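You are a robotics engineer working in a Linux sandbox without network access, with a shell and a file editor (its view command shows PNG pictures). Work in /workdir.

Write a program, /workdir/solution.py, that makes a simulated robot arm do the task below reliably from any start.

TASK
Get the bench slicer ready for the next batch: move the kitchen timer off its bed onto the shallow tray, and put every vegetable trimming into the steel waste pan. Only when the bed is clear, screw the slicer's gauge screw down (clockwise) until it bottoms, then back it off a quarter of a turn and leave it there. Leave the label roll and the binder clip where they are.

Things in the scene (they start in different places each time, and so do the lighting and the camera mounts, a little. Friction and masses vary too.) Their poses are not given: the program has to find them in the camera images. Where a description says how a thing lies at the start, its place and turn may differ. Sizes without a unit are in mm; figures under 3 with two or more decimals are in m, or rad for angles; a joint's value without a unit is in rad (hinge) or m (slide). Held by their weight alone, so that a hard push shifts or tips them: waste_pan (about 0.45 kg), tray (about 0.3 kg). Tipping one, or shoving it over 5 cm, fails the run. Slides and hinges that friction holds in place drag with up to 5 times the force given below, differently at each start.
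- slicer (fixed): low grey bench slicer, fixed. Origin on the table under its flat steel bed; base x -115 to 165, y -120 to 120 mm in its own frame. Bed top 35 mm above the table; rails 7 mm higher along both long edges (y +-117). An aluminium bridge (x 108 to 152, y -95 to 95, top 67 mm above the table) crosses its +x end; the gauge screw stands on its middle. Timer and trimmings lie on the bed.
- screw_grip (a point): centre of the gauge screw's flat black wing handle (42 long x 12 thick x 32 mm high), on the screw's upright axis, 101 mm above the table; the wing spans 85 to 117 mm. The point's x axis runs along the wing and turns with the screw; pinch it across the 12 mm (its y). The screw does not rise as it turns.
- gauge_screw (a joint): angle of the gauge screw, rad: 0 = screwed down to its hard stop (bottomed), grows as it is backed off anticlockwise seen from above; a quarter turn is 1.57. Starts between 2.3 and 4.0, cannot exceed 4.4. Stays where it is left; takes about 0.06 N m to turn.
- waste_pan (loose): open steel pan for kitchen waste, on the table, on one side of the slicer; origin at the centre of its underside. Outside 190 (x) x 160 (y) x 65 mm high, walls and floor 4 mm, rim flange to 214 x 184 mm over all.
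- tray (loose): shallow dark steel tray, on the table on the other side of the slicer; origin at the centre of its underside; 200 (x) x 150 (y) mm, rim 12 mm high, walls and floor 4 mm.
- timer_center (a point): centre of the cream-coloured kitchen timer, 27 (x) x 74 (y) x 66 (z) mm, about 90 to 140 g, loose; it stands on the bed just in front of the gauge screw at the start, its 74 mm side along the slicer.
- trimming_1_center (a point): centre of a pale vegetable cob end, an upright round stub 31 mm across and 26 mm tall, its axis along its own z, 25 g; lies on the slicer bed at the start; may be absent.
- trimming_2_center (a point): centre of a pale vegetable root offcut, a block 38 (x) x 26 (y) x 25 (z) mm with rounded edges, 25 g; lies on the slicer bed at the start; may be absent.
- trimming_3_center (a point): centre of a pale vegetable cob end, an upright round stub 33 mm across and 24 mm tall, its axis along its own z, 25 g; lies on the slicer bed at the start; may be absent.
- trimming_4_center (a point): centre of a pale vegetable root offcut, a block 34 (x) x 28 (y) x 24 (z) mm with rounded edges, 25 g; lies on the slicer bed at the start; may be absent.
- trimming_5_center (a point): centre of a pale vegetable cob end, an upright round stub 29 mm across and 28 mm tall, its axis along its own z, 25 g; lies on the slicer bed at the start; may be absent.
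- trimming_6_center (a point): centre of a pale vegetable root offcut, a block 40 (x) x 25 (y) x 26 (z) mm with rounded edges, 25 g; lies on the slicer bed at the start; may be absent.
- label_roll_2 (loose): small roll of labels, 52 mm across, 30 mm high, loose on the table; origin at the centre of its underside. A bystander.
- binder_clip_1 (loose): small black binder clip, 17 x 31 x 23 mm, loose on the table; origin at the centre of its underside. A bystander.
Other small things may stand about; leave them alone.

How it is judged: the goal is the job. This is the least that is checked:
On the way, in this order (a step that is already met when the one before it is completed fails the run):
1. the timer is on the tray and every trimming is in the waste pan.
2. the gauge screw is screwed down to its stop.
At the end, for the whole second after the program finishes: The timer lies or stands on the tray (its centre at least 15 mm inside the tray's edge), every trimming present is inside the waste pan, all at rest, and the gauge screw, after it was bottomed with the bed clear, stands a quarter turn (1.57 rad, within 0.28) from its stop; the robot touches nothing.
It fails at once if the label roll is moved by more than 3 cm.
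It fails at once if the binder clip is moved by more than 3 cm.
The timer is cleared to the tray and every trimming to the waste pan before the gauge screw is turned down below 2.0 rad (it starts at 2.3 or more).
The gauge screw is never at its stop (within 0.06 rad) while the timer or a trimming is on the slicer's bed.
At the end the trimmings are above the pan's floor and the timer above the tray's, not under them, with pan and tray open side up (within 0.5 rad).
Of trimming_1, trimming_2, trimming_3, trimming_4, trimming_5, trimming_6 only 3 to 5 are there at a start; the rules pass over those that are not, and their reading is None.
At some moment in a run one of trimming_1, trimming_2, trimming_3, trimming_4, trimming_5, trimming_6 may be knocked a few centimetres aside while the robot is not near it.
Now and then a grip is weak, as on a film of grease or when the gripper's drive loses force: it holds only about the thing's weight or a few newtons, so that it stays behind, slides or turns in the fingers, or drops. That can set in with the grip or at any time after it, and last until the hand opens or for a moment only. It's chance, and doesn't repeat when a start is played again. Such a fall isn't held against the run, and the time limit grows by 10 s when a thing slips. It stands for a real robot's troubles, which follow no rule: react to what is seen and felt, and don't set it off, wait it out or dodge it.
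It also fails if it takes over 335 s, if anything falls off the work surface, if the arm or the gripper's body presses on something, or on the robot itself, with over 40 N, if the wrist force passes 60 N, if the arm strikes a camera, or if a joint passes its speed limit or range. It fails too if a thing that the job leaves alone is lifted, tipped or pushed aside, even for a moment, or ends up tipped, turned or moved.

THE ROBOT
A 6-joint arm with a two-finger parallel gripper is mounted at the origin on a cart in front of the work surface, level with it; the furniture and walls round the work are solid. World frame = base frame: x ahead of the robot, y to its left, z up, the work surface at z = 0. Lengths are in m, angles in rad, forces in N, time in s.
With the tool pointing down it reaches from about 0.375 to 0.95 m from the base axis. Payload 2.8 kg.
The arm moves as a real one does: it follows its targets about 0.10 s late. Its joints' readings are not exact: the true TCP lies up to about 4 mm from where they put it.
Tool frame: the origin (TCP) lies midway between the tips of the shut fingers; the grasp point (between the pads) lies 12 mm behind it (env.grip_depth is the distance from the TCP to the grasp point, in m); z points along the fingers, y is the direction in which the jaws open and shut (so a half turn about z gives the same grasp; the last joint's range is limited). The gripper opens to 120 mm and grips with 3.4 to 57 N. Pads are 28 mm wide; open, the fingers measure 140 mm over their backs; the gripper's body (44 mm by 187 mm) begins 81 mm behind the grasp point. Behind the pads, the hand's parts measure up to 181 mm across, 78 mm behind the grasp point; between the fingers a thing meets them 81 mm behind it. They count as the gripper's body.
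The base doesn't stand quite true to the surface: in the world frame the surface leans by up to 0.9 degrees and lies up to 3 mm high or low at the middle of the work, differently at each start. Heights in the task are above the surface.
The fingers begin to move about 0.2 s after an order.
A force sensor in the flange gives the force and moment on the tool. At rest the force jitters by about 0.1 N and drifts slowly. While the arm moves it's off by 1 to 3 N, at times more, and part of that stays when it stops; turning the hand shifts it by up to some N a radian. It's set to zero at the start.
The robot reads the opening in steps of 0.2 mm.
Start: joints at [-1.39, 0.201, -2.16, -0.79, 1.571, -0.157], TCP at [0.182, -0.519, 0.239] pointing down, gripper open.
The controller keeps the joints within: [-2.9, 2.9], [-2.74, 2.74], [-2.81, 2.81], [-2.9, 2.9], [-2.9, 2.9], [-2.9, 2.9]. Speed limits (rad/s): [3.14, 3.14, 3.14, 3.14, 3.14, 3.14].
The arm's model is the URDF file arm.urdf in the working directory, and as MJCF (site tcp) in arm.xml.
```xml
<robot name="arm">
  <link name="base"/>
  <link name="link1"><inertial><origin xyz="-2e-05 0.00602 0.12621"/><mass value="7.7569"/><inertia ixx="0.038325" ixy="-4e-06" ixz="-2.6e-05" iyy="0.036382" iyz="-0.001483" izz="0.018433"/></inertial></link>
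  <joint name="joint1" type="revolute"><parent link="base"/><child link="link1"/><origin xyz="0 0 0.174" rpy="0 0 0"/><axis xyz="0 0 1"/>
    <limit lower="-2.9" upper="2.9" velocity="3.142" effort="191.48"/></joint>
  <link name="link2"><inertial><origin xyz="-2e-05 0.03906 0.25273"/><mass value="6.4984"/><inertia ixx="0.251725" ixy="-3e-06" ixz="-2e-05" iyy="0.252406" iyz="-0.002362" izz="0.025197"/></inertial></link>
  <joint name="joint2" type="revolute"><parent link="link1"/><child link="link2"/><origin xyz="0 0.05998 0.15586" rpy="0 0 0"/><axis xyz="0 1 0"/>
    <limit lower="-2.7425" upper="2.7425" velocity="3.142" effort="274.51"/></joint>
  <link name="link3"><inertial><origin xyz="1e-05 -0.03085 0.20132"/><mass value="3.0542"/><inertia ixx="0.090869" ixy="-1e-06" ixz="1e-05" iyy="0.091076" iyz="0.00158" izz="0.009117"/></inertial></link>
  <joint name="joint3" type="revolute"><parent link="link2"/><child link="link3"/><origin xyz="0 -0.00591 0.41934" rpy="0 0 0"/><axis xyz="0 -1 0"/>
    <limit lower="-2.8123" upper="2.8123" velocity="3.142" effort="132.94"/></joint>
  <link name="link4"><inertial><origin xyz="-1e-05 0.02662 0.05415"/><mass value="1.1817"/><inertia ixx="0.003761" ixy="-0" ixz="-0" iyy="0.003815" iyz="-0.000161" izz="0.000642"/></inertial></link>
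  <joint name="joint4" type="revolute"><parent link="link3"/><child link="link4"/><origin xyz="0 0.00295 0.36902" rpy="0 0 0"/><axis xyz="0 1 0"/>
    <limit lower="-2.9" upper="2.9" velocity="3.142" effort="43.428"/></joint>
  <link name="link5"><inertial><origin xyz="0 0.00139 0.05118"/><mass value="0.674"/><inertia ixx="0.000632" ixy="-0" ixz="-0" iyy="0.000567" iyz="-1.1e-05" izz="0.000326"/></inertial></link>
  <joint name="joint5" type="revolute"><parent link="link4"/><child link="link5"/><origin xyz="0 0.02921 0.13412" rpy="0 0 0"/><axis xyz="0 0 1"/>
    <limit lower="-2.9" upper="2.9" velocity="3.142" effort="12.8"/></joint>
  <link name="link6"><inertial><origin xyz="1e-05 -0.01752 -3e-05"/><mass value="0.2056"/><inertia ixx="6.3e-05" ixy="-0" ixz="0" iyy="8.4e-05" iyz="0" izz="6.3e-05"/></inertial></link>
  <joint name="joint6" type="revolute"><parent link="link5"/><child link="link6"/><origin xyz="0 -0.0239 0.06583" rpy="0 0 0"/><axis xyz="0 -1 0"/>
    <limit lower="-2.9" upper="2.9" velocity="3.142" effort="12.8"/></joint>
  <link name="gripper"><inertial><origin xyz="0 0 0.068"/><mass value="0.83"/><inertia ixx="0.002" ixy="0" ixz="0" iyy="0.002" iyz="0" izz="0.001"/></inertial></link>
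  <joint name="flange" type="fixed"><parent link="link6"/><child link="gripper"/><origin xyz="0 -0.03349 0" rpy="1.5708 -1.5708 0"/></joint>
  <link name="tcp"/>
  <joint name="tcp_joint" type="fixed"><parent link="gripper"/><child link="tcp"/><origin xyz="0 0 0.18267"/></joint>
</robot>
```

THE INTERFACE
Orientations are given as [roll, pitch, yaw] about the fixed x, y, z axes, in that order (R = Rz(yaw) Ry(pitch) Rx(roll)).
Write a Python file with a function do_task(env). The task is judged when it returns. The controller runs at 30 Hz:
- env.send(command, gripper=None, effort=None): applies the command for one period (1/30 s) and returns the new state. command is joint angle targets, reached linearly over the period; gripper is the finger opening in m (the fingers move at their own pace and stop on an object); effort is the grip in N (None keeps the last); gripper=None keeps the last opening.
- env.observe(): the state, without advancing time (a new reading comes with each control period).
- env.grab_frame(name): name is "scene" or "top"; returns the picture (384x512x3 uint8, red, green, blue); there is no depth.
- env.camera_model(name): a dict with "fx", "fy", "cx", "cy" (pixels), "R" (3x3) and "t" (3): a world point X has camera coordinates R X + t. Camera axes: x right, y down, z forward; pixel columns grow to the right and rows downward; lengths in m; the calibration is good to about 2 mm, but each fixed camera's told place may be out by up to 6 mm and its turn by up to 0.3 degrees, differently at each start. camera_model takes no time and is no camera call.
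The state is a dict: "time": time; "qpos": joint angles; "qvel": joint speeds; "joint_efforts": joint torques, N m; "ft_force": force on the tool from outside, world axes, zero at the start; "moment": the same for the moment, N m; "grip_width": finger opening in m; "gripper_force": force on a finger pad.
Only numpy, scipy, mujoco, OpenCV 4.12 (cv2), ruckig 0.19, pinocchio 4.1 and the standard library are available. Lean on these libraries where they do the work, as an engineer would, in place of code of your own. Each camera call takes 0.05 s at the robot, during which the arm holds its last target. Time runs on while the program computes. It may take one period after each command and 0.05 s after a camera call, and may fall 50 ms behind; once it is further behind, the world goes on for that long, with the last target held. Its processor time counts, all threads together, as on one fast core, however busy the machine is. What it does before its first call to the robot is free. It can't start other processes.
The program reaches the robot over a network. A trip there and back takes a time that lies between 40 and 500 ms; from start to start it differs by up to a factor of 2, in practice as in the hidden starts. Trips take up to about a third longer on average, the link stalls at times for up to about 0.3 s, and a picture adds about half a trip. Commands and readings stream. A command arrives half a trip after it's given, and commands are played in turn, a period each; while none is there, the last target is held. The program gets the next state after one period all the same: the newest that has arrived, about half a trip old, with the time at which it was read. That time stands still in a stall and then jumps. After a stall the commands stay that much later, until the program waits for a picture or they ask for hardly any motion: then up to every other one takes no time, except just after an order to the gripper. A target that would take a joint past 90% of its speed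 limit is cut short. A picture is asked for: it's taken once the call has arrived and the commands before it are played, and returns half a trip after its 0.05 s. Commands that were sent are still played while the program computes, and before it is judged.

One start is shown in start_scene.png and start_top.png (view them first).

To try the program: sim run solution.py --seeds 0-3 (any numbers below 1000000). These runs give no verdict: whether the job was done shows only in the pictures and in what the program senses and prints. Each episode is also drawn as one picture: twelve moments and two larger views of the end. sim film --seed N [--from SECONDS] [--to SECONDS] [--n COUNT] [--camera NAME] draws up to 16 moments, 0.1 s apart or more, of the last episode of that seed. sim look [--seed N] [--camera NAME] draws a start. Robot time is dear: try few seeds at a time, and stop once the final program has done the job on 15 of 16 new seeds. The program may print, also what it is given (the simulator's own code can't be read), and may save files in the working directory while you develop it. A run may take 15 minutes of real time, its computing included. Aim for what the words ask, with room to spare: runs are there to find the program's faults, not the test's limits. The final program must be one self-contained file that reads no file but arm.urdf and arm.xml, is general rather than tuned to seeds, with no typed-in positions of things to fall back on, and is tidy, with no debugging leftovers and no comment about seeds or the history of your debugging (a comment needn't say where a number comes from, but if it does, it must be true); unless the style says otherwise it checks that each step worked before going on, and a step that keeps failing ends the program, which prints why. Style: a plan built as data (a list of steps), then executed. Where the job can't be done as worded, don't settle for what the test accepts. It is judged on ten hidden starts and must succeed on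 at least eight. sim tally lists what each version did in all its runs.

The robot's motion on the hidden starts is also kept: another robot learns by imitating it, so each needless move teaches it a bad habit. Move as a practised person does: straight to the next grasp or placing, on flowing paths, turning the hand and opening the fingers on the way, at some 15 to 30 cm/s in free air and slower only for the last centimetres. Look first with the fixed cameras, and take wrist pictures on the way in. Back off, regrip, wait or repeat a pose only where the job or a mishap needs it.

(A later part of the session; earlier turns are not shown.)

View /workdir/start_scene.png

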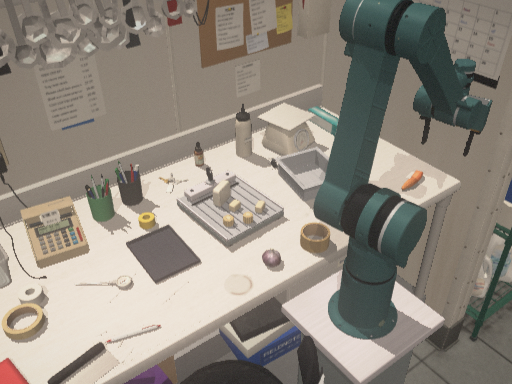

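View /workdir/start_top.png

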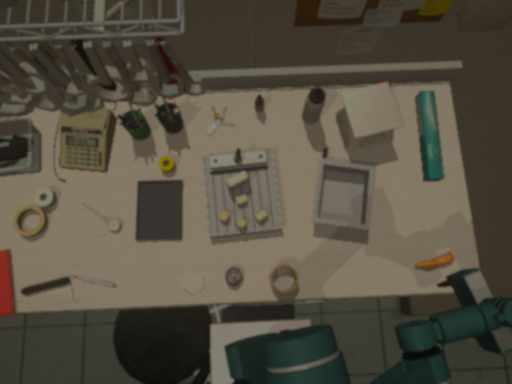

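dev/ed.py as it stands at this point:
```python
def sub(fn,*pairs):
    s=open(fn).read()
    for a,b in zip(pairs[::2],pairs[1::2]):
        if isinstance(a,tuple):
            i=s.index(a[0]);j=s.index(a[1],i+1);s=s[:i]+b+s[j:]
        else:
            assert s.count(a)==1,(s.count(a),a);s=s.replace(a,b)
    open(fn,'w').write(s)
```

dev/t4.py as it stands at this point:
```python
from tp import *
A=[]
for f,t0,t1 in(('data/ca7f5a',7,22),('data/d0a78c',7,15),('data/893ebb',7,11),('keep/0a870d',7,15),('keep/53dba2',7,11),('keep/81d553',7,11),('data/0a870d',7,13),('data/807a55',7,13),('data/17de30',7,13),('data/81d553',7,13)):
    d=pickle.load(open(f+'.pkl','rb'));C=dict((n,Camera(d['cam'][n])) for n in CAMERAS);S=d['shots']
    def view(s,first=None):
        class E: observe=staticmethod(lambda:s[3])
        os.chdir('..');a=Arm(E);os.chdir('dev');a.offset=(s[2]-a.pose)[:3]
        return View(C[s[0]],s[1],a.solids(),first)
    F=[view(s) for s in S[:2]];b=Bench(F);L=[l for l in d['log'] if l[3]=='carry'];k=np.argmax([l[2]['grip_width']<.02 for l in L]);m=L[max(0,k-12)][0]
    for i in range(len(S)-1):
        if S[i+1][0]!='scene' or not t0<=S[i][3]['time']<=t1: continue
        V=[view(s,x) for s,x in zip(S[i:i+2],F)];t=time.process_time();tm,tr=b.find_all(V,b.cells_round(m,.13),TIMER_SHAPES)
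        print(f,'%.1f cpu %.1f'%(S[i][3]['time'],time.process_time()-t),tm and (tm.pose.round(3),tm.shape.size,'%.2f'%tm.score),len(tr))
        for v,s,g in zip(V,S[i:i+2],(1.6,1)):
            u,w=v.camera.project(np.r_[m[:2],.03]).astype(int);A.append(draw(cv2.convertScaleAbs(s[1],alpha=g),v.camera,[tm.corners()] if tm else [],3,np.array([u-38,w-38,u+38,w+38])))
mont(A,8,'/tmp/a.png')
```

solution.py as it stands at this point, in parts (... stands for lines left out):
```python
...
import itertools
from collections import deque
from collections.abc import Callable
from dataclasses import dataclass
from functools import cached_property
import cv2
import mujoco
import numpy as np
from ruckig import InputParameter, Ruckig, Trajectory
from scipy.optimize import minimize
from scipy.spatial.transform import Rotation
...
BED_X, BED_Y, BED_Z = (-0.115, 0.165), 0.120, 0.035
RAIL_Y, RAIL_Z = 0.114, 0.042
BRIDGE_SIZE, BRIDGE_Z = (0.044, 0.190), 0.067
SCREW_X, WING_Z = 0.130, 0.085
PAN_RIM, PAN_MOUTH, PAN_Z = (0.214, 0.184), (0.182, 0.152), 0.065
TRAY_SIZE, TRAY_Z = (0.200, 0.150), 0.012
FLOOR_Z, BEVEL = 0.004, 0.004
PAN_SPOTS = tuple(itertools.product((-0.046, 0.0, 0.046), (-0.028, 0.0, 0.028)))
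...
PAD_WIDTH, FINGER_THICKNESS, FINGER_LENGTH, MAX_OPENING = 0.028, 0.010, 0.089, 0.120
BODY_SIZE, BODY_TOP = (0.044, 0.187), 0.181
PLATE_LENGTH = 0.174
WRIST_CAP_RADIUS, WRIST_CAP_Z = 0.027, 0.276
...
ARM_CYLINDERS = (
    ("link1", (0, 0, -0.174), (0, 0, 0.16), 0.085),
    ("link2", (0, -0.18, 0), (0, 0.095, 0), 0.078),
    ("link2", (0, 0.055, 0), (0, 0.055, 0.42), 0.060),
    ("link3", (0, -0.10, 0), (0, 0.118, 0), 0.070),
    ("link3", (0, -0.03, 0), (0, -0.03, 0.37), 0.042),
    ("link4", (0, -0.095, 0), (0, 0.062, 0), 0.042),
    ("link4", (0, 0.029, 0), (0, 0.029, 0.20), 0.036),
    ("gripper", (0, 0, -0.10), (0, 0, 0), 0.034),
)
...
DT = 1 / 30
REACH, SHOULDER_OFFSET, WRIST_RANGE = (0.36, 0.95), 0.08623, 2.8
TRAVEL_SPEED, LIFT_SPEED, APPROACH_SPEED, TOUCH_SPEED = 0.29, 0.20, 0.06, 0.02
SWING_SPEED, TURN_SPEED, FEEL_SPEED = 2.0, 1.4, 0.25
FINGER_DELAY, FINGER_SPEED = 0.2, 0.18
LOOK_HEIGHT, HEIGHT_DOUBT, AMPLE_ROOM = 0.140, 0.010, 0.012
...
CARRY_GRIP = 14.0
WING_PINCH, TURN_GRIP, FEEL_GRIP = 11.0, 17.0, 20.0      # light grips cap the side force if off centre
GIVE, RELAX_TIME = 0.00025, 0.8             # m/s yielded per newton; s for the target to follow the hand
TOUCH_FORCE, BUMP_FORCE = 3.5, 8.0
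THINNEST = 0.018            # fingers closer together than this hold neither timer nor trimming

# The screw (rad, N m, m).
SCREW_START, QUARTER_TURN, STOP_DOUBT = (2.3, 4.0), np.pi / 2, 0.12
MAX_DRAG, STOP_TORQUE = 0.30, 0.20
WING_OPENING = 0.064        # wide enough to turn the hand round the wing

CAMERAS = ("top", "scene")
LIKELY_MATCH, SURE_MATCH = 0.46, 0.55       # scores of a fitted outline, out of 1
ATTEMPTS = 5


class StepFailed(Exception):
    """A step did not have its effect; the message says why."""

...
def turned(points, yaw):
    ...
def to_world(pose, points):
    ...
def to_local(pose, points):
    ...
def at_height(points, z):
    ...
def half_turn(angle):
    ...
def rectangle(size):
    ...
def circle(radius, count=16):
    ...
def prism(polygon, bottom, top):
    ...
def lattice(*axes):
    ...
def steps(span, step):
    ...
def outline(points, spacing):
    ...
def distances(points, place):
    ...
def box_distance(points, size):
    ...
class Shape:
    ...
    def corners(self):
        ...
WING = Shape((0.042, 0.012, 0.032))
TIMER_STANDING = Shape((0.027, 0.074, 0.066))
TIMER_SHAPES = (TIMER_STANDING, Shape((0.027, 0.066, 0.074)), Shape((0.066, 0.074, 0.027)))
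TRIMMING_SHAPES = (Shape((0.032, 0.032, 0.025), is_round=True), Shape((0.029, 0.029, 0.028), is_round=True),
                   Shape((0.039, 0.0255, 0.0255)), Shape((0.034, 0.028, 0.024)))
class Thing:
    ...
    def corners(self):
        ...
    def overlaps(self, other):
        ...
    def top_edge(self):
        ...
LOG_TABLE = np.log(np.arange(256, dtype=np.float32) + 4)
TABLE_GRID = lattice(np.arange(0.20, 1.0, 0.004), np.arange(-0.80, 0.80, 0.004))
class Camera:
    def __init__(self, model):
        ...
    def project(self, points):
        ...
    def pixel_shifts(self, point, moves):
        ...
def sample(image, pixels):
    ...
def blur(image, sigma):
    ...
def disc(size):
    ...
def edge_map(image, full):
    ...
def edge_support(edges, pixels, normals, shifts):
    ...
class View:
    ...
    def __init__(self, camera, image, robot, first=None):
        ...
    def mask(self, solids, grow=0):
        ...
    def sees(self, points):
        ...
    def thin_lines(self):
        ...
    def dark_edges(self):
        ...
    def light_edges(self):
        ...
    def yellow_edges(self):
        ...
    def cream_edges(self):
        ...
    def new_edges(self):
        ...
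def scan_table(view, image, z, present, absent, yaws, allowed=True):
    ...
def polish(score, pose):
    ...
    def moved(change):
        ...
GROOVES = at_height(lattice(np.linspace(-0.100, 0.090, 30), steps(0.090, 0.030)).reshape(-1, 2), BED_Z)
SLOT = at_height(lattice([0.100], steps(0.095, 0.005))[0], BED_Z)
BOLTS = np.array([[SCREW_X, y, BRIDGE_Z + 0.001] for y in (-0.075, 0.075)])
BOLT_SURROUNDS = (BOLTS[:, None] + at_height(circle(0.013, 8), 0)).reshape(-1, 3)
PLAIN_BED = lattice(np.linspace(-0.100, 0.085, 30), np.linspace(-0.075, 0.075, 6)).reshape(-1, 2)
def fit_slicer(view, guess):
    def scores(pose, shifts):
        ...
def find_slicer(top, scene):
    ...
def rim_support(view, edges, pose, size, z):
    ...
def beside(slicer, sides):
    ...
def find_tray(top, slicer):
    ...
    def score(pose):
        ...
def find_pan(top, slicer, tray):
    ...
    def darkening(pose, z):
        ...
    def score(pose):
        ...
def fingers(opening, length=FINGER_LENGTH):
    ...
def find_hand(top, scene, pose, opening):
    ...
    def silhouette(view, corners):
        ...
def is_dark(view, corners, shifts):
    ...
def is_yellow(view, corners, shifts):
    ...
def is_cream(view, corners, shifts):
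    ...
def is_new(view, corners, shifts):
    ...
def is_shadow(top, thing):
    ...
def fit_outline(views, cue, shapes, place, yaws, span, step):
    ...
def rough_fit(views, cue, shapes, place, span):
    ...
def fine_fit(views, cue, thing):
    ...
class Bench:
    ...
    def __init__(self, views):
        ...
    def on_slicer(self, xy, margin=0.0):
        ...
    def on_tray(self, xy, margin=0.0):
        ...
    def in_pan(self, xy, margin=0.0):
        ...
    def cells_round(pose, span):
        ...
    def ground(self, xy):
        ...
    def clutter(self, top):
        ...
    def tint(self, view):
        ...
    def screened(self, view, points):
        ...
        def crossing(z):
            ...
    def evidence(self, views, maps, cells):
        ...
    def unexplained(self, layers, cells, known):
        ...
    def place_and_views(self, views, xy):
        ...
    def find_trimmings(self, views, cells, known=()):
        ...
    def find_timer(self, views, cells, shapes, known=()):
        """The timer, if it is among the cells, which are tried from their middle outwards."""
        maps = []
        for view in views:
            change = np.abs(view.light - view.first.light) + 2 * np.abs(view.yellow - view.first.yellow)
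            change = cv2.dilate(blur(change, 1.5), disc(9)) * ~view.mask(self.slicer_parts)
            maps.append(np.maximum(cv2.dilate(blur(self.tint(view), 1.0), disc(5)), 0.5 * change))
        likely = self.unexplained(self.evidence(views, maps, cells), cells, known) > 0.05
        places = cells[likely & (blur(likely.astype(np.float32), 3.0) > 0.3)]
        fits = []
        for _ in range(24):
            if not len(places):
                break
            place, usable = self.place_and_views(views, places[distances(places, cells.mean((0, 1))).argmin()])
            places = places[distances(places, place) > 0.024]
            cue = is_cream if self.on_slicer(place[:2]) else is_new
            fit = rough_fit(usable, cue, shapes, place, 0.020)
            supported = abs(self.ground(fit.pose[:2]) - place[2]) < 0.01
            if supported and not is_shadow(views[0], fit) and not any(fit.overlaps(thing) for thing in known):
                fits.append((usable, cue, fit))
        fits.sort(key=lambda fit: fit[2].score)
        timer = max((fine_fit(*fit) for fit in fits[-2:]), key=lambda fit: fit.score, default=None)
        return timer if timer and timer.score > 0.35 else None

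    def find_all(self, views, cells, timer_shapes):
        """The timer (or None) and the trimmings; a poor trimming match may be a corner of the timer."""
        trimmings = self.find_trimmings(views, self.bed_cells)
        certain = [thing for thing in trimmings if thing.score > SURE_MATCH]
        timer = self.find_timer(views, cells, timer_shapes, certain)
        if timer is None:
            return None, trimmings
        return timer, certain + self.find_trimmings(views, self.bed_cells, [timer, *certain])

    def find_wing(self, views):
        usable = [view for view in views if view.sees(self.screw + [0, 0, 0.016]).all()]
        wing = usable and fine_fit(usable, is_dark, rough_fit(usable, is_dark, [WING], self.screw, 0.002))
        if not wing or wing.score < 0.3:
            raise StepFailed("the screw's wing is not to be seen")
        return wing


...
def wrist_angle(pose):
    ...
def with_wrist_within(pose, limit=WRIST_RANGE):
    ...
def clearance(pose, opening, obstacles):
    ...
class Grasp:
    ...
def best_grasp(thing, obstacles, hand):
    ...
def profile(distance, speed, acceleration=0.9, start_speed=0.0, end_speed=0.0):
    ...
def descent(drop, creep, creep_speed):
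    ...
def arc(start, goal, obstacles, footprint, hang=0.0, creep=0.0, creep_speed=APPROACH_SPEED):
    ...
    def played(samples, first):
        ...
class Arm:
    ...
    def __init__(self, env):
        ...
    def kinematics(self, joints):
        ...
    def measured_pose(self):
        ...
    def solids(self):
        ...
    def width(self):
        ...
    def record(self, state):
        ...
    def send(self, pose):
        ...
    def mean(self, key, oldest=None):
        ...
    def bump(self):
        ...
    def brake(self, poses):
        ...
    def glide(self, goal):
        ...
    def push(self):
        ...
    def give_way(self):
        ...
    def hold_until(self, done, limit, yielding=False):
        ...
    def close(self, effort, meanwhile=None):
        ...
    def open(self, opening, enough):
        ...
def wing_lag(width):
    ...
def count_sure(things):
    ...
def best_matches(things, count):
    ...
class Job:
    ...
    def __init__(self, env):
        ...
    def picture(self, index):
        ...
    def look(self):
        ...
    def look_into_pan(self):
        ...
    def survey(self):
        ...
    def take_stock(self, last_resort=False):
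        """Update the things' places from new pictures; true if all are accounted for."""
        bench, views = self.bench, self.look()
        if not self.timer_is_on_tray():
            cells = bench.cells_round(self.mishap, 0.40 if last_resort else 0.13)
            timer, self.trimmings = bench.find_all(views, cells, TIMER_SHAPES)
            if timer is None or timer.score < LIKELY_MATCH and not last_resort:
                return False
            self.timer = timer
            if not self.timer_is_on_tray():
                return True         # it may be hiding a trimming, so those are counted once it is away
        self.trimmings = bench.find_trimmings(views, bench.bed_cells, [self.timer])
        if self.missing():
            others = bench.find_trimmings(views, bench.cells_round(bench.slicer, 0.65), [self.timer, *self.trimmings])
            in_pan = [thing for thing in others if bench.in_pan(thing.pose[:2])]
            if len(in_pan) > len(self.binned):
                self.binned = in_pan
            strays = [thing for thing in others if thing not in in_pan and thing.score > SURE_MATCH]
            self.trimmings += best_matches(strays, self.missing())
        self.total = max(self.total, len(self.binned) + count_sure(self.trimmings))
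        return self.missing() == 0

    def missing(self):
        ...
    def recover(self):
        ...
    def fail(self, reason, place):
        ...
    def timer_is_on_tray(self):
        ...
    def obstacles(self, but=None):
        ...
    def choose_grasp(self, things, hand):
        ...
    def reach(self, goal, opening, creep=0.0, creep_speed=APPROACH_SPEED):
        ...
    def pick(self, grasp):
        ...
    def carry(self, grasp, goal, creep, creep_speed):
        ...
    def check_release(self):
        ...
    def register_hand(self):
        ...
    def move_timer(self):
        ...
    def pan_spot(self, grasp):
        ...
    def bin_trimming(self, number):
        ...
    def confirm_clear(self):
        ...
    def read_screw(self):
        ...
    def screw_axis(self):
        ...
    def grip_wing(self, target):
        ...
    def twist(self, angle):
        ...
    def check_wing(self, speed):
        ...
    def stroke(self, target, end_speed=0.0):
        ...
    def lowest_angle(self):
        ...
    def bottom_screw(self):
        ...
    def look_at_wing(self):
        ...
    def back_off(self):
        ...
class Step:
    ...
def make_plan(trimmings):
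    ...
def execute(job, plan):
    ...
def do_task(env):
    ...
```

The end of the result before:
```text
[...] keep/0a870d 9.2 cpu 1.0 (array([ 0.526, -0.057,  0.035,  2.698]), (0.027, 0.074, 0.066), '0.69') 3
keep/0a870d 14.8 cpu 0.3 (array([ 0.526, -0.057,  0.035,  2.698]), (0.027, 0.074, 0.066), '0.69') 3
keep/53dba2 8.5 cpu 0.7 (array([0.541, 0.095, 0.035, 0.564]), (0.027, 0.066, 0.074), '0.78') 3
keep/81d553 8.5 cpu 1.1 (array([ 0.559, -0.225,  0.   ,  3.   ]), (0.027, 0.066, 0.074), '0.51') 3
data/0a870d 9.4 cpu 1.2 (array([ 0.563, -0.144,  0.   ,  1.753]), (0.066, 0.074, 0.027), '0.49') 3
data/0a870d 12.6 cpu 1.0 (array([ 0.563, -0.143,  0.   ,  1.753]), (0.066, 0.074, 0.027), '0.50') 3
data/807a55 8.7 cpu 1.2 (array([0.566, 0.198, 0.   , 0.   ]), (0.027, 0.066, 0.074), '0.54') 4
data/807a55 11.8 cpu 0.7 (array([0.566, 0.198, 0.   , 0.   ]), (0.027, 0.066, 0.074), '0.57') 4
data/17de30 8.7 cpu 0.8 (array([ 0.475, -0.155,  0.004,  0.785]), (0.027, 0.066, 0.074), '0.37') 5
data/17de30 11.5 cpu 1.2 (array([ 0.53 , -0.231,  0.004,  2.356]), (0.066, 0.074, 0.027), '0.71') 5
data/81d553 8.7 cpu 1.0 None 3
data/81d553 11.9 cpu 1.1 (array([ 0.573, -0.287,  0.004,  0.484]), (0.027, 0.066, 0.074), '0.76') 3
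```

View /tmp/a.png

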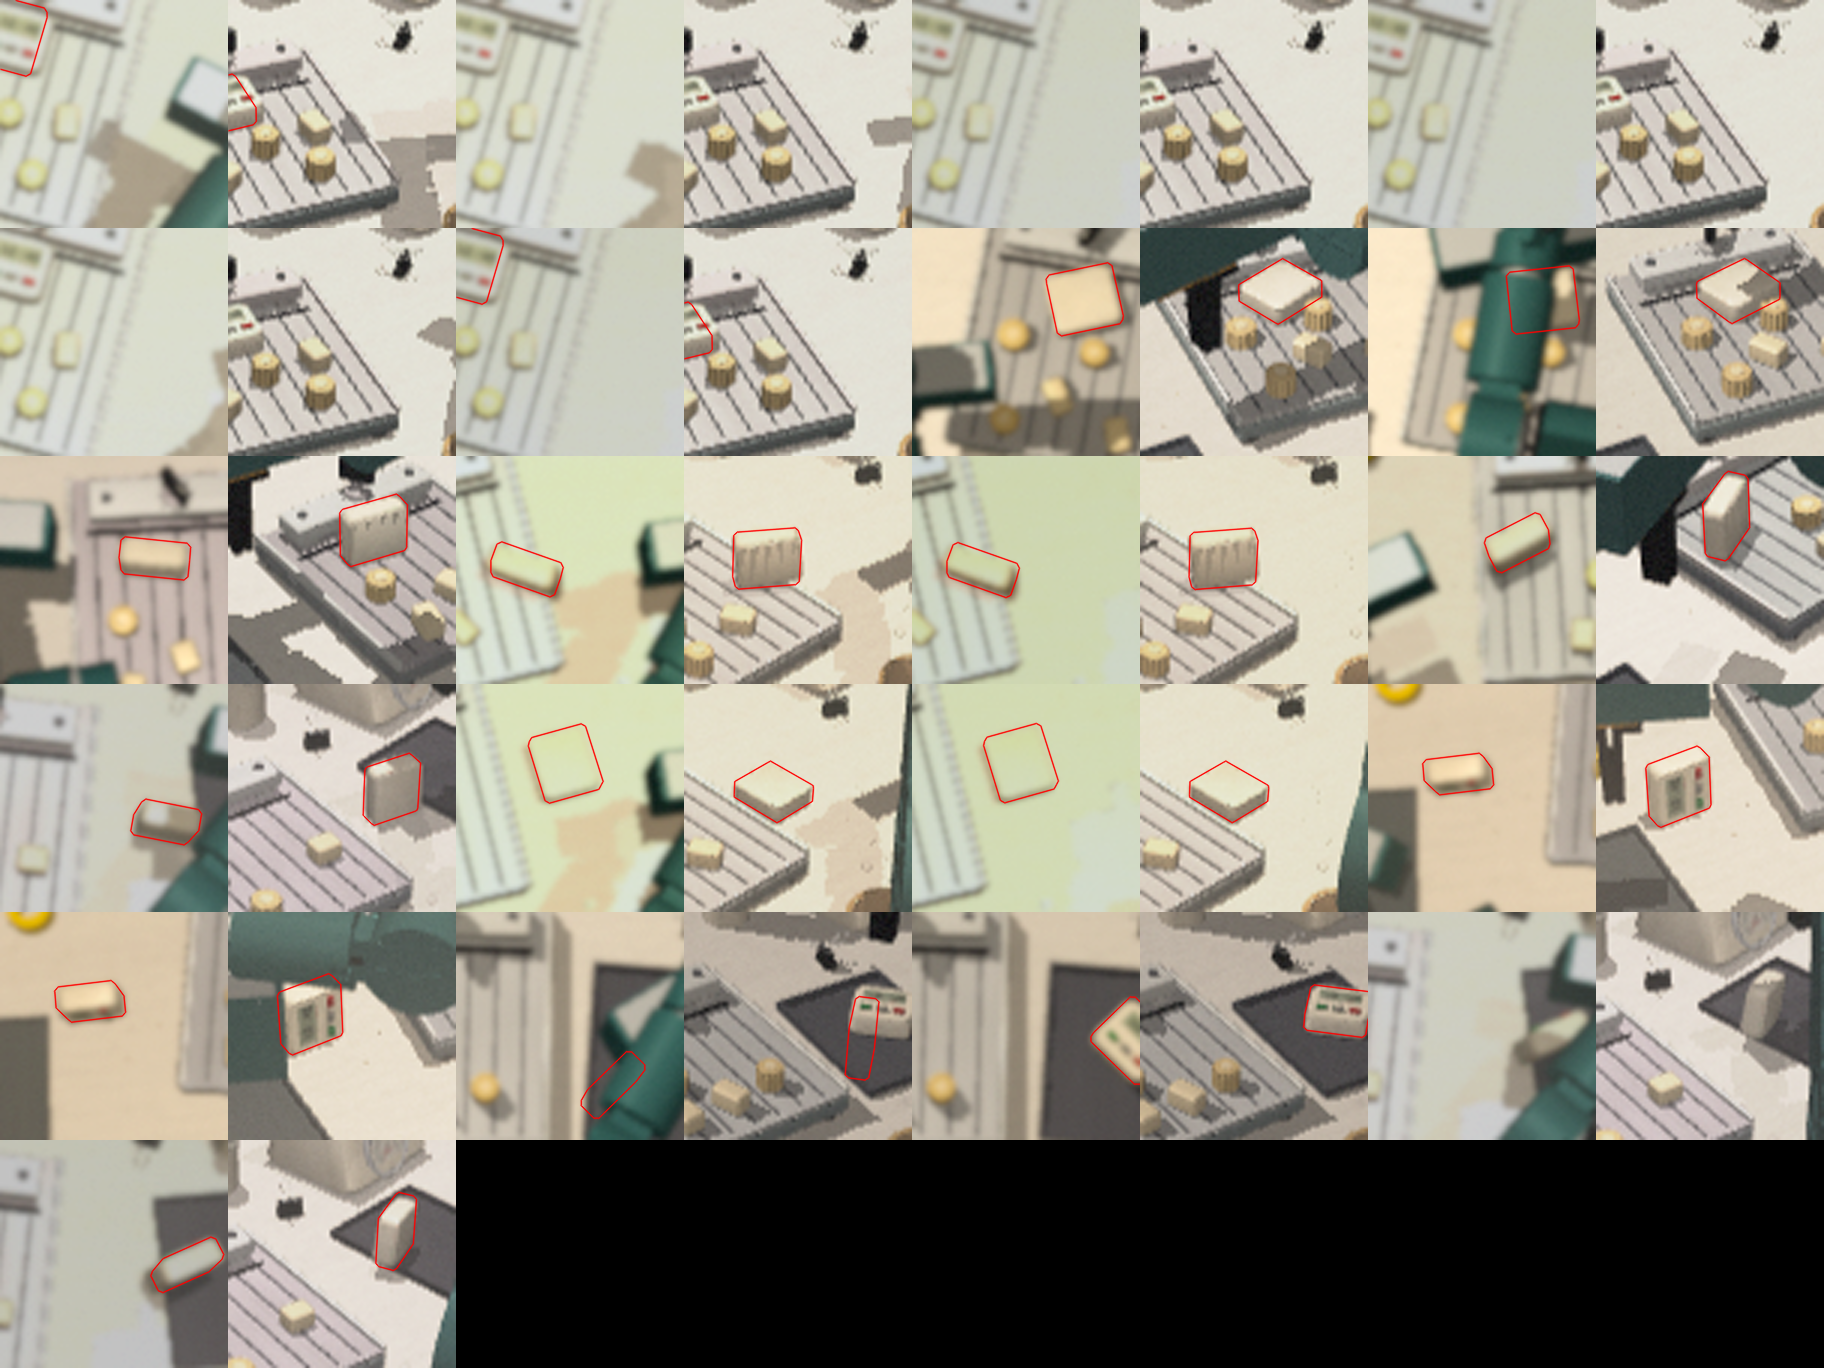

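```bash
cd /workdir/dev; python3 - <<'E'
from ed import sub
sub('../solution.py',"                fits.append((usable, cue, fit))\n","                fits.append((usable, cue, fit))\n                if fit.score > STRONG_MATCH:\n                    break\n",
"timer.score > 0.35","timer.score > FAINT_MATCH","LIKELY_MATCH, SURE_MATCH = 0.46, 0.55       #","FAINT_MATCH, LIKELY_MATCH, SURE_MATCH, STRONG_MATCH = 0.28, 0.46, 0.55, 0.63    #",
"wing.score < 0.3:","wing.score < FAINT_MATCH:",
'''            if timer is None or timer.score < LIKELY_MATCH and not last_resort:
                return False
''','''            if timer is None:
                return False
            in_full_view = bench.on_slicer(timer.pose[:2]) and all(view.sees(timer.corners()).all() for view in views)
            if not (timer.score > LIKELY_MATCH or in_full_view or last_resort):
                return False
''')
E
python3 t4.py; python3 tp.py 0 16 | cut -c1-150; cd ..; sim run solution.py --seeds 100-107
```

```text
data/ca7f5a 8.5 cpu 0.8 (array([0.607, 0.039, 0.035, 1.349]), (0.066, 0.074, 0.027), '0.36') 4
data/ca7f5a 10.6 cpu 1.0 (array([0.597, 0.033, 0.035, 2.84 ]), (0.066, 0.074, 0.027), '0.34') 4
data/ca7f5a 13.0 cpu 0.2 (array([0.597, 0.033, 0.035, 2.84 ]), (0.066, 0.074, 0.027), '0.35') 4
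data/ca7f5a 14.1 cpu 0.2 (array([0.607, 0.039, 0.035, 1.349]), (0.066, 0.074, 0.027), '0.35') 4
data/ca7f5a 16.5 cpu 0.9 (array([0.597, 0.032, 0.035, 2.84 ]), (0.066, 0.074, 0.027), '0.34') 4
data/ca7f5a 18.8 cpu 0.2 (array([0.607, 0.039, 0.035, 1.349]), (0.066, 0.074, 0.027), '0.35') 4
data/d0a78c 8.2 cpu 0.3 (array([ 0.577, -0.033,  0.035,  0.182]), (0.066, 0.074, 0.027), '0.75') 5
data/d0a78c 12.4 cpu 0.2 (array([ 0.576, -0.035,  0.035,  0.08 ]), (0.066, 0.074, 0.027), '0.61') 5
data/893ebb 8.0 cpu 0.2 (array([ 0.563, -0.002,  0.035, -0.12 ]), (0.027, 0.074, 0.066), '0.80') 4
keep/0a870d 9.2 cpu 0.5 (array([ 0.526, -0.057,  0.035,  2.698]), (0.027, 0.074, 0.066), '0.69') 3
keep/0a870d 14.8 cpu 0.3 (array([ 0.526, -0.057,  0.035,  2.698]), (0.027, 0.074, 0.066), '0.69') 3
keep/53dba2 8.5 cpu 0.3 (array([0.541, 0.095, 0.035, 0.564]), (0.027, 0.066, 0.074), '0.78') 3
keep/81d553 8.5 cpu 1.4 (array([ 0.559, -0.225,  0.   ,  3.   ]), (0.027, 0.066, 0.074), '0.51') 3
data/0a870d 9.4 cpu 1.4 (array([ 0.563, -0.144,  0.   ,  1.753]), (0.066, 0.074, 0.027), '0.49') 3
data/0a870d 12.6 cpu 1.2 (array([ 0.563, -0.143,  0.   ,  1.753]), (0.066, 0.074, 0.027), '0.50') 3
data/807a55 8.7 cpu 1.5 (array([0.566, 0.198, 0.   , 0.   ]), (0.027, 0.066, 0.074), '0.54') 4
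data/807a55 11.8 cpu 0.9 (array([0.566, 0.198, 0.   , 0.   ]), (0.027, 0.066, 0.074), '0.57') 4
data/17de30 8.7 cpu 0.9 (array([ 0.475, -0.155,  0.004,  0.785]), (0.027, 0.066, 0.074), '0.37') 5
data/17de30 11.5 cpu 1.4 (array([ 0.53 , -0.231,  0.004,  2.356]), (0.066, 0.074, 0.027), '0.71') 5
data/81d553 8.7 cpu 1.2 (array([ 0.561, -0.261,  0.004,  0.825]), (0.027, 0.066, 0.074), '0.35') 3
data/81d553 11.9 cpu 0.5 (array([ 0.574, -0.287,  0.004,  0.444]), (0.027, 0.066, 0.074), '0.74') 3
[]526f57 [0.51 0.18 0.14] [ 0.54 -0.03  0.   -0.05] dis [-15.  -0.] tm 0.79 ['o0.91', 'o0.91', 'o0.91', 'b0.80', 'b0.80'] wing 0.76 [0.83 0.79 0.83]
[]9c66df [0.54 0.2  0.13] [0.52 0.05 0.   0.23] dis [ 2. -2.] tm 0.79 ['o0.92', 'o0.93', 'o0.91', 'b0.78', 'b0.83'] wing 0.78 [-0.61 -0.61 -0.61]
[]50a831 [0.52 0.17 0.11] [ 0.54  0.    0.   -0.21] dis [ 7. -0.] tm 0.76 ['o0.91', 'o0.91', 'b0.79'] wing 0.77 [0.78 0.74 0.74]
[]dcbf51 [0.51 0.17 0.11] [ 0.54  0.03  0.   -0.11] dis [7. 3.] tm 0.72 ['o0.92', 'o0.90', 'b0.77', 'b0.75'] wing 0.80 [-0.03 -0.07  0.01]
[0.65]efb971 [0.53 0.19 0.13] [ 0.53  0.04  0.   -0.14] dis [-12.   2.] tm 0.72 ['o0.85', 'o0.88', 'b0.65', 'b0.73'] wing 0.78 [ 0.06  0.06 -0.02]
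[]53dba2 [0.52 0.2  0.12] [0.52 0.02 0.   0.14] dis [-14.   4.] tm 0.75 ['o0.90', 'o0.89', 'b0.73'] wing 0.80 [0.26 0.24 0.3 ]
[]17de30 [0.51 0.17 0.13] [ 0.52  0.03  0.   -0.01] dis [0. 5.] tm 0.82 ['o0.93', 'o0.92', 'o0.93', 'b0.79', 'b0.83'] wing 0.73 [-0.37 -0.29 -0.37]
[]807a55 [0.49 0.2  0.14] [ 0.55 -0.03  0.   -0.18] dis [ 3. -2.] tm 0.76 ['o0.89', 'b0.80', 'b0.84', 'b0.84'] wing 0.69 [-0.27 -0.31 -0.23]
[]81d553 [0.53 0.16 0.11] [ 0.53 -0.02  0.   -0.06] dis [11.  1.] tm 0.71 ['o0.88', 'o0.89', 'b0.73'] wing 0.76 [-0.43 -0.39 -0.43]
[]0a870d [0.51 0.24 0.14] [0.52 0.05 0.   0.14] dis [14. -3.] tm 0.80 ['o0.91', 'o0.90', 'b0.80'] wing 0.74 [-0.06 -0.06 -0.06]
[]fccd3d [0.51 0.16 0.12] [0.54 0.02 0.   0.04] dis [-5. -5.] tm 0.74 ['o0.90', 'b0.78', 'b0.78'] wing 0.77 [-0.52 -0.52 -0.52]
[]2c90c7 [0.49 0.18 0.13] [ 0.54 -0.01  0.    0.18] dis [3. 1.] tm 0.79 ['o0.92', 'o0.91', 'o0.91', 'b0.81'] wing 0.70 [0.34 0.3  0.34]
[0.64]258e97 [0.54 0.17 0.14] [ 0.51  0.05  0.   -0.16] dis [  5. -10.] tm 0.76 ['o0.90', 'o0.88', 'o0.90', 'b0.64'] wing 0.74 [0.35 0.35 0.43]
[]893ebb [0.52 0.17 0.14] [ 0.51 -0.03  0.    0.03] dis [7. 6.] tm 0.83 ['o0.90', 'o0.92', 'b0.81', 'b0.81'] wing 0.79 [0.61 0.61 0.53]
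[]d0a78c [0.53 0.17 0.13] [ 0.51 -0.02  0.   -0.21] dis [-15.  12.] tm 0.75 ['o0.92', 'o0.91', 'o0.92', 'b0.82', 'b0.79'] wing 0.75 [-0.45 -0.43 -0.45
[0.67]ca7f5a [0.53 0.17 0.08] [ 0.53  0.03  0.   -0.23] dis [-9. -2.] tm 0.52 ['o0.88', 'o0.88', 'b0.72', 'b0.67'] wing 0.73 [0.49 0.45 0.49]
[[ 1.29443571e+02  6.12299067e-02]
 [ 1.30347167e+02 -2.05221773e-01]] [[0.70659985 0.84160099]
 [1.02913099 0.98811603]]
seed 100: ran (52.41 s, 0.58 s of it while the program computed)
  peaks (forces smoothed over 0.04 s; joint_speed as a share of its limit): {'wrist_N': 13.97, 'joint_speed': 0.72}
  printed:
    Done: timer on the tray, 5 trimmings in the pan, screw at 1.55 rad.
seed 101: ran (60.77 s, 0.8 s of it while the program computed)
  peaks (forces smoothed over 0.04 s; joint_speed as a share of its limit): {'wrist_N': 30.2, 'joint_speed': 0.63}
  printed:
    Done: timer on the tray, 5 trimmings in the pan, screw at 1.57 rad.
seed 102: ran (55.63 s, 0.72 s of it while the program computed)
  peaks (forces smoothed over 0.04 s; joint_speed as a share of its limit): {'wrist_N': 36.6, 'joint_speed': 0.63}
  printed:
    Done: timer on the tray, 5 trimmings in the pan, screw at 1.60 rad.
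seed 103: ran (41.97 s, 0.57 s of it while the program computed)
  peaks (forces smoothed over 0.04 s; joint_speed as a share of its limit): {'wrist_N': 18.68, 'joint_speed': 0.63}
  printed:
    Done: timer on the tray, 3 trimmings in the pan, screw at 1.50 rad.
seed 104: ran (47.73 s, 0.75 s of it while the program computed)
  peaks (forces smoothed over 0.04 s; joint_speed as a share of its limit): {'wrist_N': 15.71, 'joint_speed': 0.64}
  printed:
    Done: timer on the tray, 4 trimmings in the pan, screw at 1.66 rad.
seed 105: ran (75.27 s, 1.09 s of it while the program computed)
  peaks (forces smoothed over 0.04 s; joint_speed as a share of its limit): {'wrist_N': 36.42, 'joint_speed': 0.63}
  printed:
    move the timer to the tray: the thing slipped out of the fingers
    put trimming 3 in the waste pan: the thing slipped out of the fingers
    Done: timer on the tray, 5 trimmings in the pan, screw at 1.58 rad.
seed 106: ran (44.95 s, 0.92 s of it while the program computed)
  peaks (forces smoothed over 0.04 s; joint_speed as a share of its limit): {'wrist_N': 27.0, 'joint_speed': 0.63}
  printed:
    Done: timer on the tray, 3 trimmings in the pan, screw at 1.56 rad.
seed 107: ran (50.93 s, 0.72 s of it while the program computed)
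  peaks (forces smoothed over 0.04 s; joint_speed as a share of its limit): {'wrist_N': 19.5, 'joint_speed': 0.63}
  printed:
    put trimming 1 in the waste pan: the thing slipped out of the fingers
    Done: timer on the tray, 4 trimmings in the pan, screw at 1.54 rad.
seed 100 drawn, picture: /workdir/pics/film_53_100.png
seed 101 drawn, picture: /workdir/pics/film_53_101.png
seed 102 drawn, picture: /workdir/pics/film_53_102.png
seed 103 drawn, picture: /workdir/pics/film_53_103.png
seed 104 drawn, picture: /workdir/pics/film_53_104.png
seed 105 drawn, picture: /workdir/pics/film_53_105.png
seed 106 drawn, picture: /workdir/pics/film_53_106.png
seed 107 drawn, picture: /workdir/pics/film_53_107.png
8 run
```

```bash
cd /workdir; sim run solution.py --seeds 108-115 | grep -v drawn; sim tally; python3 - <<'E'
import cv2,glob,numpy as np
for n,r in(('a',range(100,108)),('b',range(108,116))):
    A=[]
    for s in r:
        im=cv2.imread(glob.glob('pics/film_*_%d.png'%s)[0])[675:];a=np.hstack([im[140:350,90:530],im[130:340,750:1030]]);a=cv2.resize(a,None,fx=1.35,fy=1.35,interpolation=cv2.INTER_CUBIC);cv2.putText(a,str(s),(5,20),0,.7,(0,0,255),2);A.append(a)
    cv2.imwrite('/tmp/%s.png'%n,np.vstack([np.hstack(A[i:i+2]) for i in range(0,8,2)]))
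E
```

View /tmp/a.png

View /tmp/b.png

```text
seed 108: ran (46.0 s, 0.76 s of it while the program computed)
  peaks (forces smoothed over 0.04 s; joint_speed as a share of its limit): {'wrist_N': 33.68, 'joint_speed': 0.63}
  printed:
    Done: timer on the tray, 3 trimmings in the pan, screw at 1.62 rad.
seed 109: ran (53.63 s, 0.66 s of it while the program computed)
  peaks (forces smoothed over 0.04 s; joint_speed as a share of its limit): {'wrist_N': 28.22, 'joint_speed': 0.63}
  printed:
    put trimming 2 in the waste pan: the thing slipped out of the fingers
    put trimming 3 in the waste pan: the thing slipped out of the fingers
    Done: timer on the tray, 3 trimmings in the pan, screw at 1.59 rad.
seed 110: ran (55.03 s, 0.71 s of it while the program computed)
  peaks (forces smoothed over 0.04 s; joint_speed as a share of its limit): {'wrist_N': 39.98, 'joint_speed': 0.63}
  printed:
    put trimming 3 in the waste pan: the thing slipped out of the fingers
    Done: timer on the tray, 4 trimmings in the pan, screw at 1.57 rad.
seed 111: ran (44.15 s, 0.78 s of it while the program computed)
  peaks (forces smoothed over 0.04 s; joint_speed as a share of its limit): {'wrist_N': 37.29, 'joint_speed': 0.63}
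  printed:
    Done: timer on the tray, 3 trimmings in the pan, screw at 1.58 rad.
seed 112: ran (56.47 s, 0.77 s of it while the program computed)
  peaks (forces smoothed over 0.04 s; joint_speed as a share of its limit): {'wrist_N': 31.61, 'joint_speed': 0.63}
  printed:
    Done: timer on the tray, 5 trimmings in the pan, screw at 1.56 rad.
seed 113: ran (59.96 s, 0.72 s of it while the program computed)
  peaks (forces smoothed over 0.04 s; joint_speed as a share of its limit): {'wrist_N': 16.67, 'joint_speed': 0.63}
  printed:
    put trimming 4 in the waste pan: the thing slipped out of the fingers
    Done: timer on the tray, 5 trimmings in the pan, screw at 1.52 rad.
seed 114: ran (51.98 s, 0.81 s of it while the program computed)
  peaks (forces smoothed over 0.04 s; joint_speed as a share of its limit): {'wrist_N': 41.15, 'joint_speed': 0.63}
  printed:
    Done: timer on the tray, 4 trimmings in the pan, screw at 1.56 rad.
seed 115: ran (43.76 s, 0.7 s of it while the program computed)
  peaks (forces smoothed over 0.04 s; joint_speed as a share of its limit): {'wrist_N': 29.2, 'joint_speed': 0.63}
  printed:
    Done: timer on the tray, 3 trimmings in the pan, screw at 1.58 rad.
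8 run
version 1, dev/cap.py: 16 runs, on seeds 0-15; peak wrist force 1 N, highest fall 0 mm, largest shift of a thing to be left alone 0 mm
version 2, dev/probe.py: 2 runs, on seeds 3-4; peak wrist force 2 N, highest fall 0 mm, largest shift of a thing to be left alone 0 mm
version 3, dev/rec.py: 2 runs, on seeds 0-1; peak wrist force 56 N, highest fall 2 mm, largest shift of a thing to be left alone 0 mm
version 4, dev/rec.py: 4 runs, on seeds 0-3; peak wrist force 43 N, highest fall 23 mm, largest shift of a thing to be left alone 0 mm
version 5, dev/rec.py: 6 runs, on seeds 3-8; peak wrist force 41 N, highest fall 6 mm, largest shift of a thing to be left alone 0 mm
version 6, dev/inj.py: 4 runs, on seeds 6-9; peak wrist force 53 N, highest fall 68 mm, largest shift of a thing to be left alone 0 mm
version 7, dev/inj.py: 4 runs, on seeds 6,8,10-11; peak wrist force 36 N, highest fall 62 mm, largest shift of a thing to be left alone 0 mm
version 8, dev/rec.py: 4 runs, on seeds 12-15; peak wrist force 37 N, highest fall 2 mm, largest shift of a thing to be left alone 0 mm
version 9, dev/inj.py: 3 runs, on seeds 2-3,15; peak wrist force 34 N, highest fall 30 mm, largest shift of a thing to be left alone 0 mm
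version 10, solution.py as it stands: 16 runs, on seeds 100-115; peak wrist force 41 N, highest fall 11 mm, largest shift of a thing to be left alone 0 mm
```

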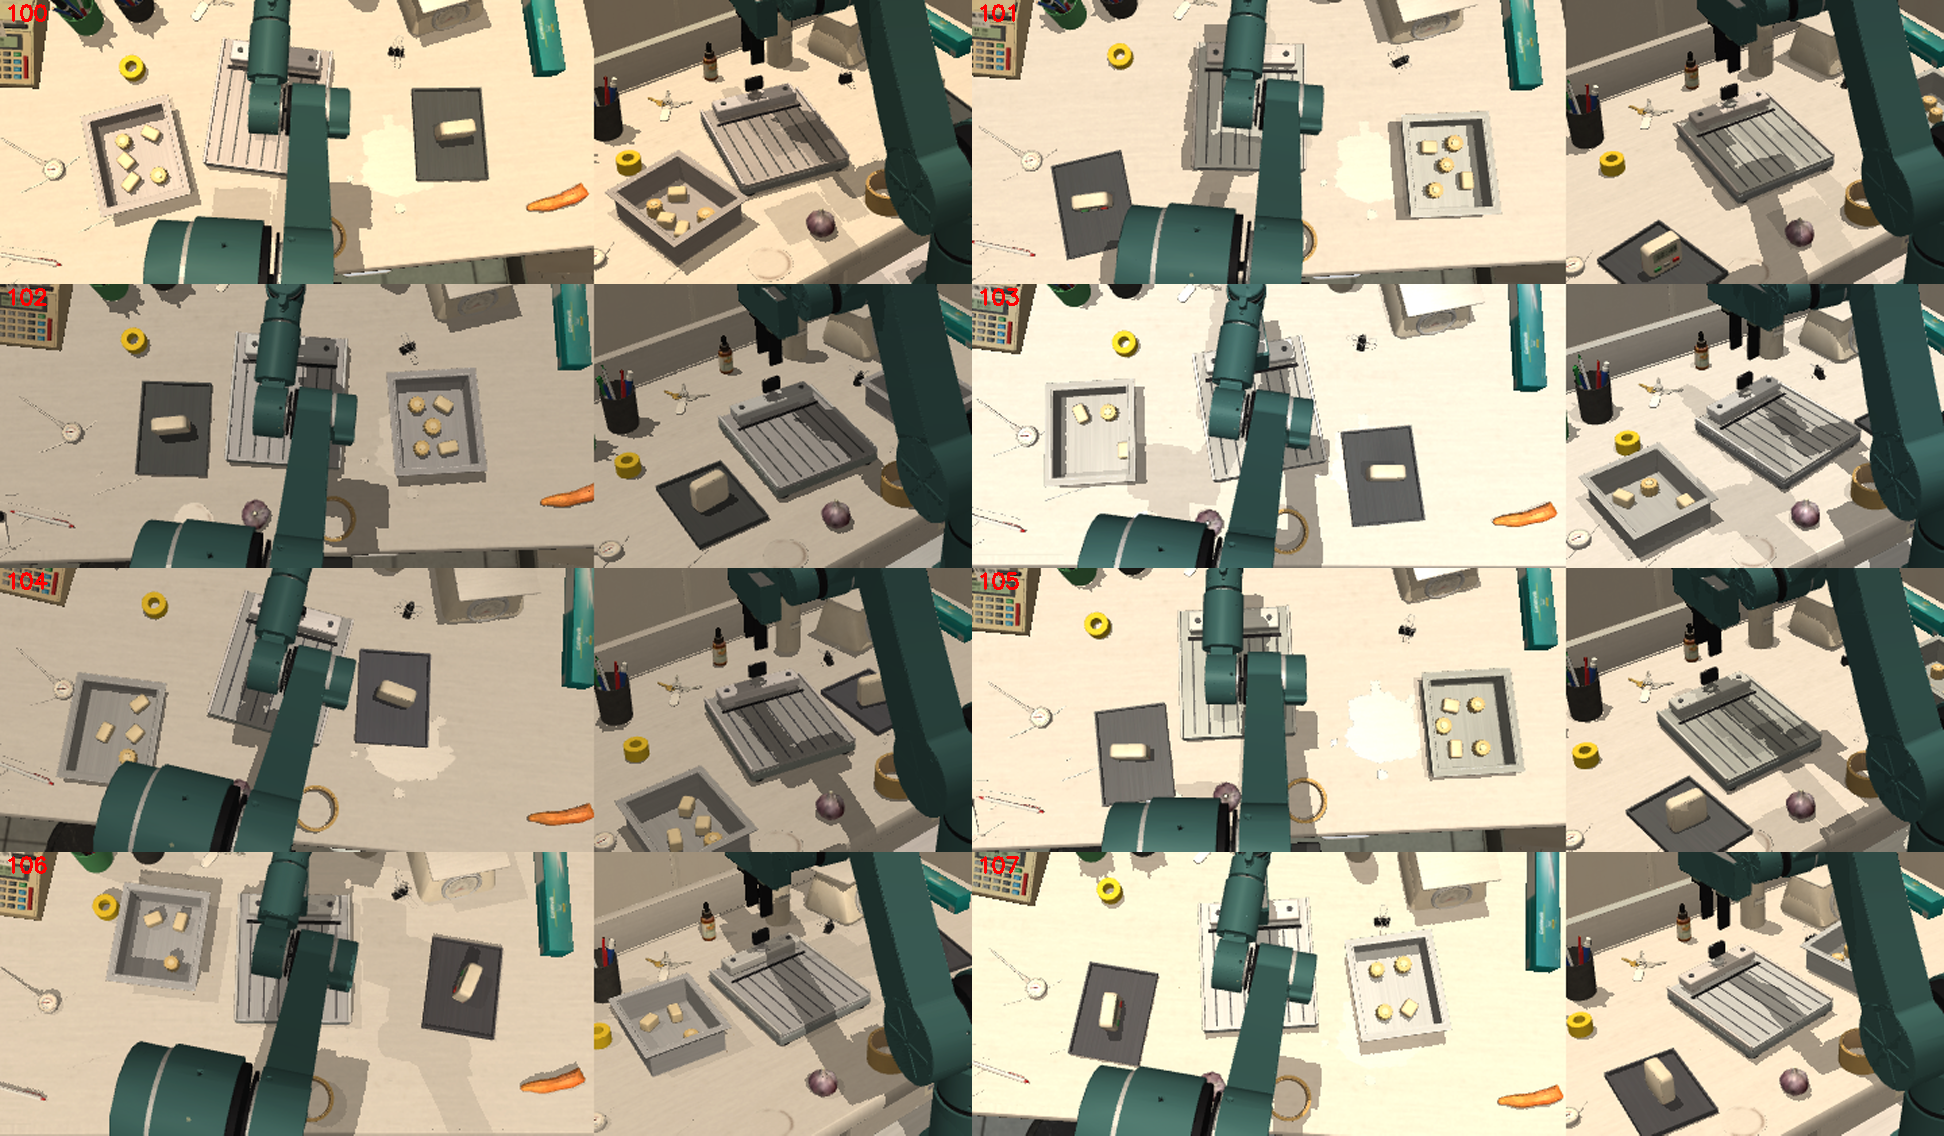

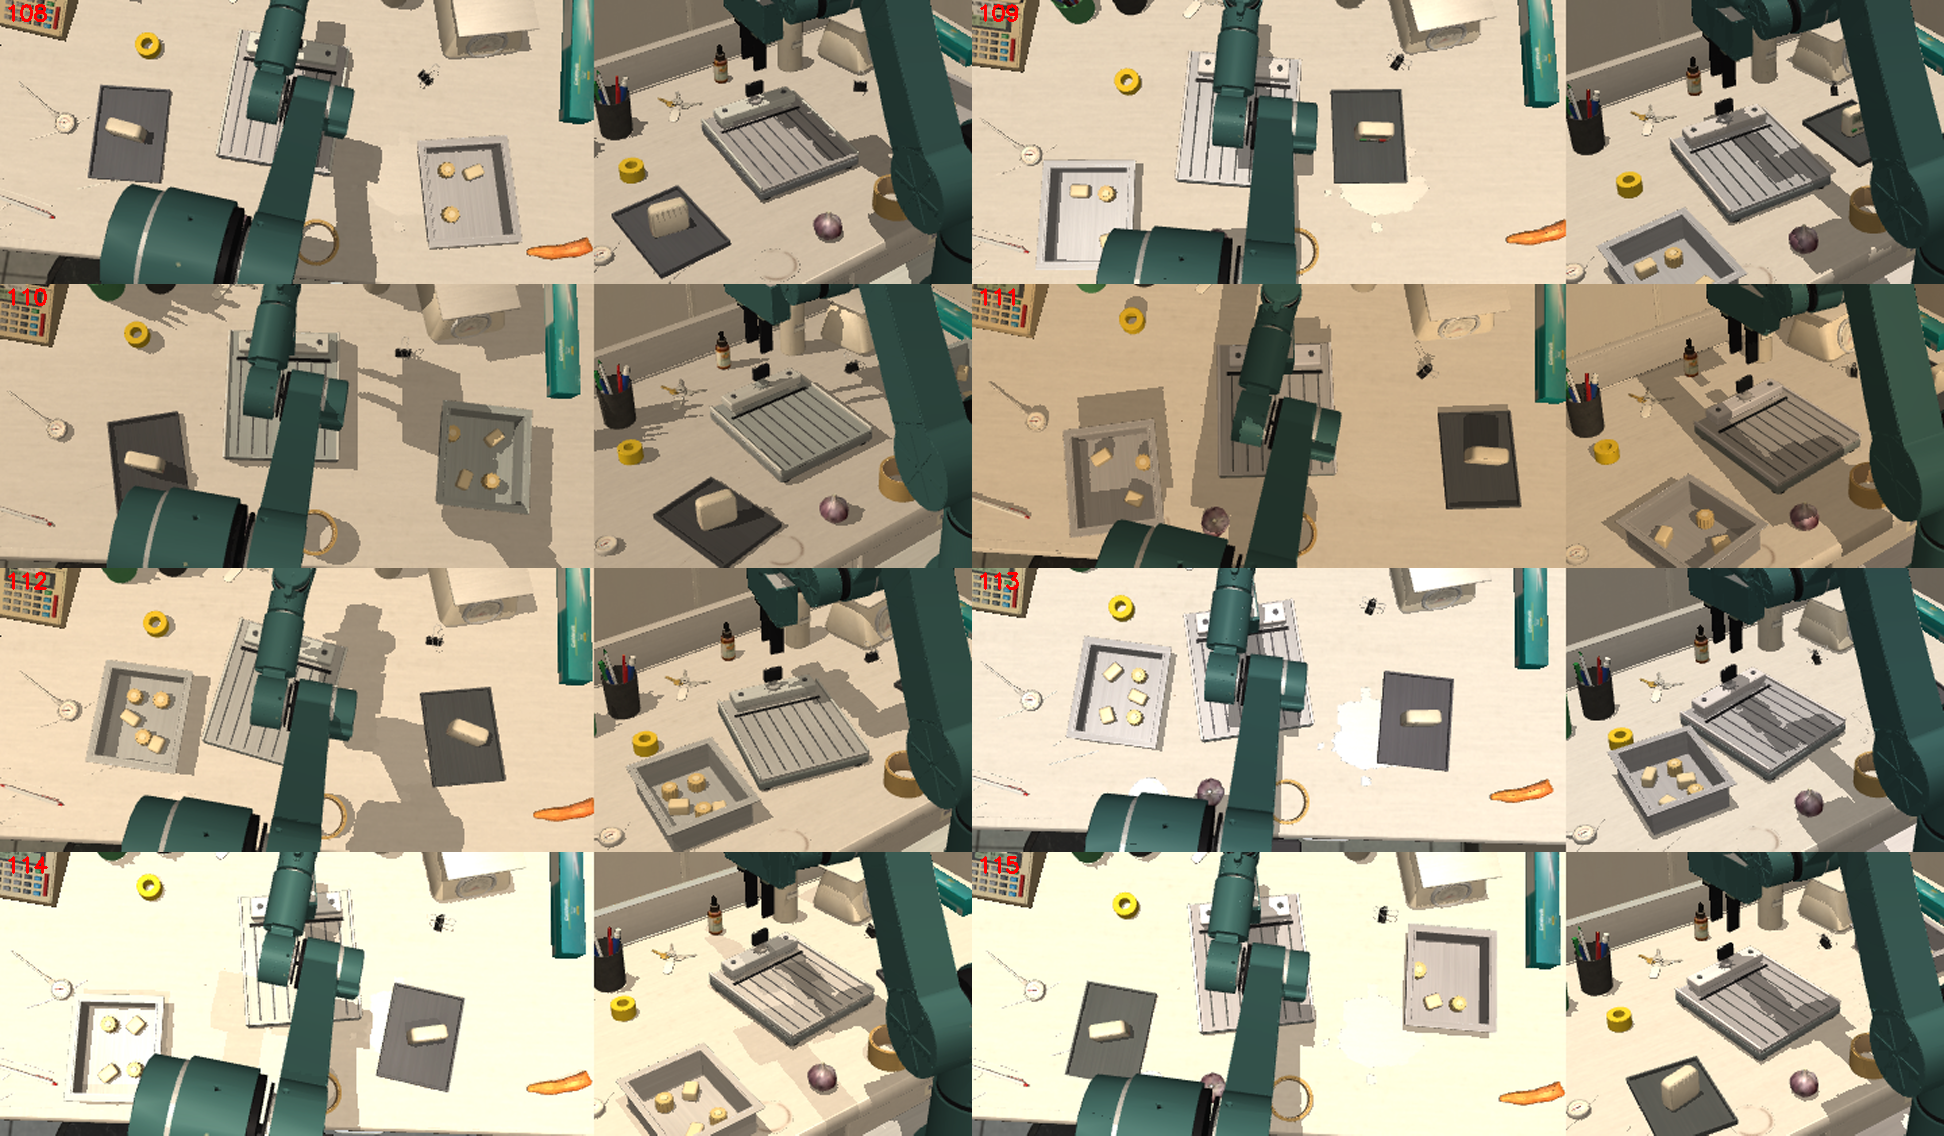

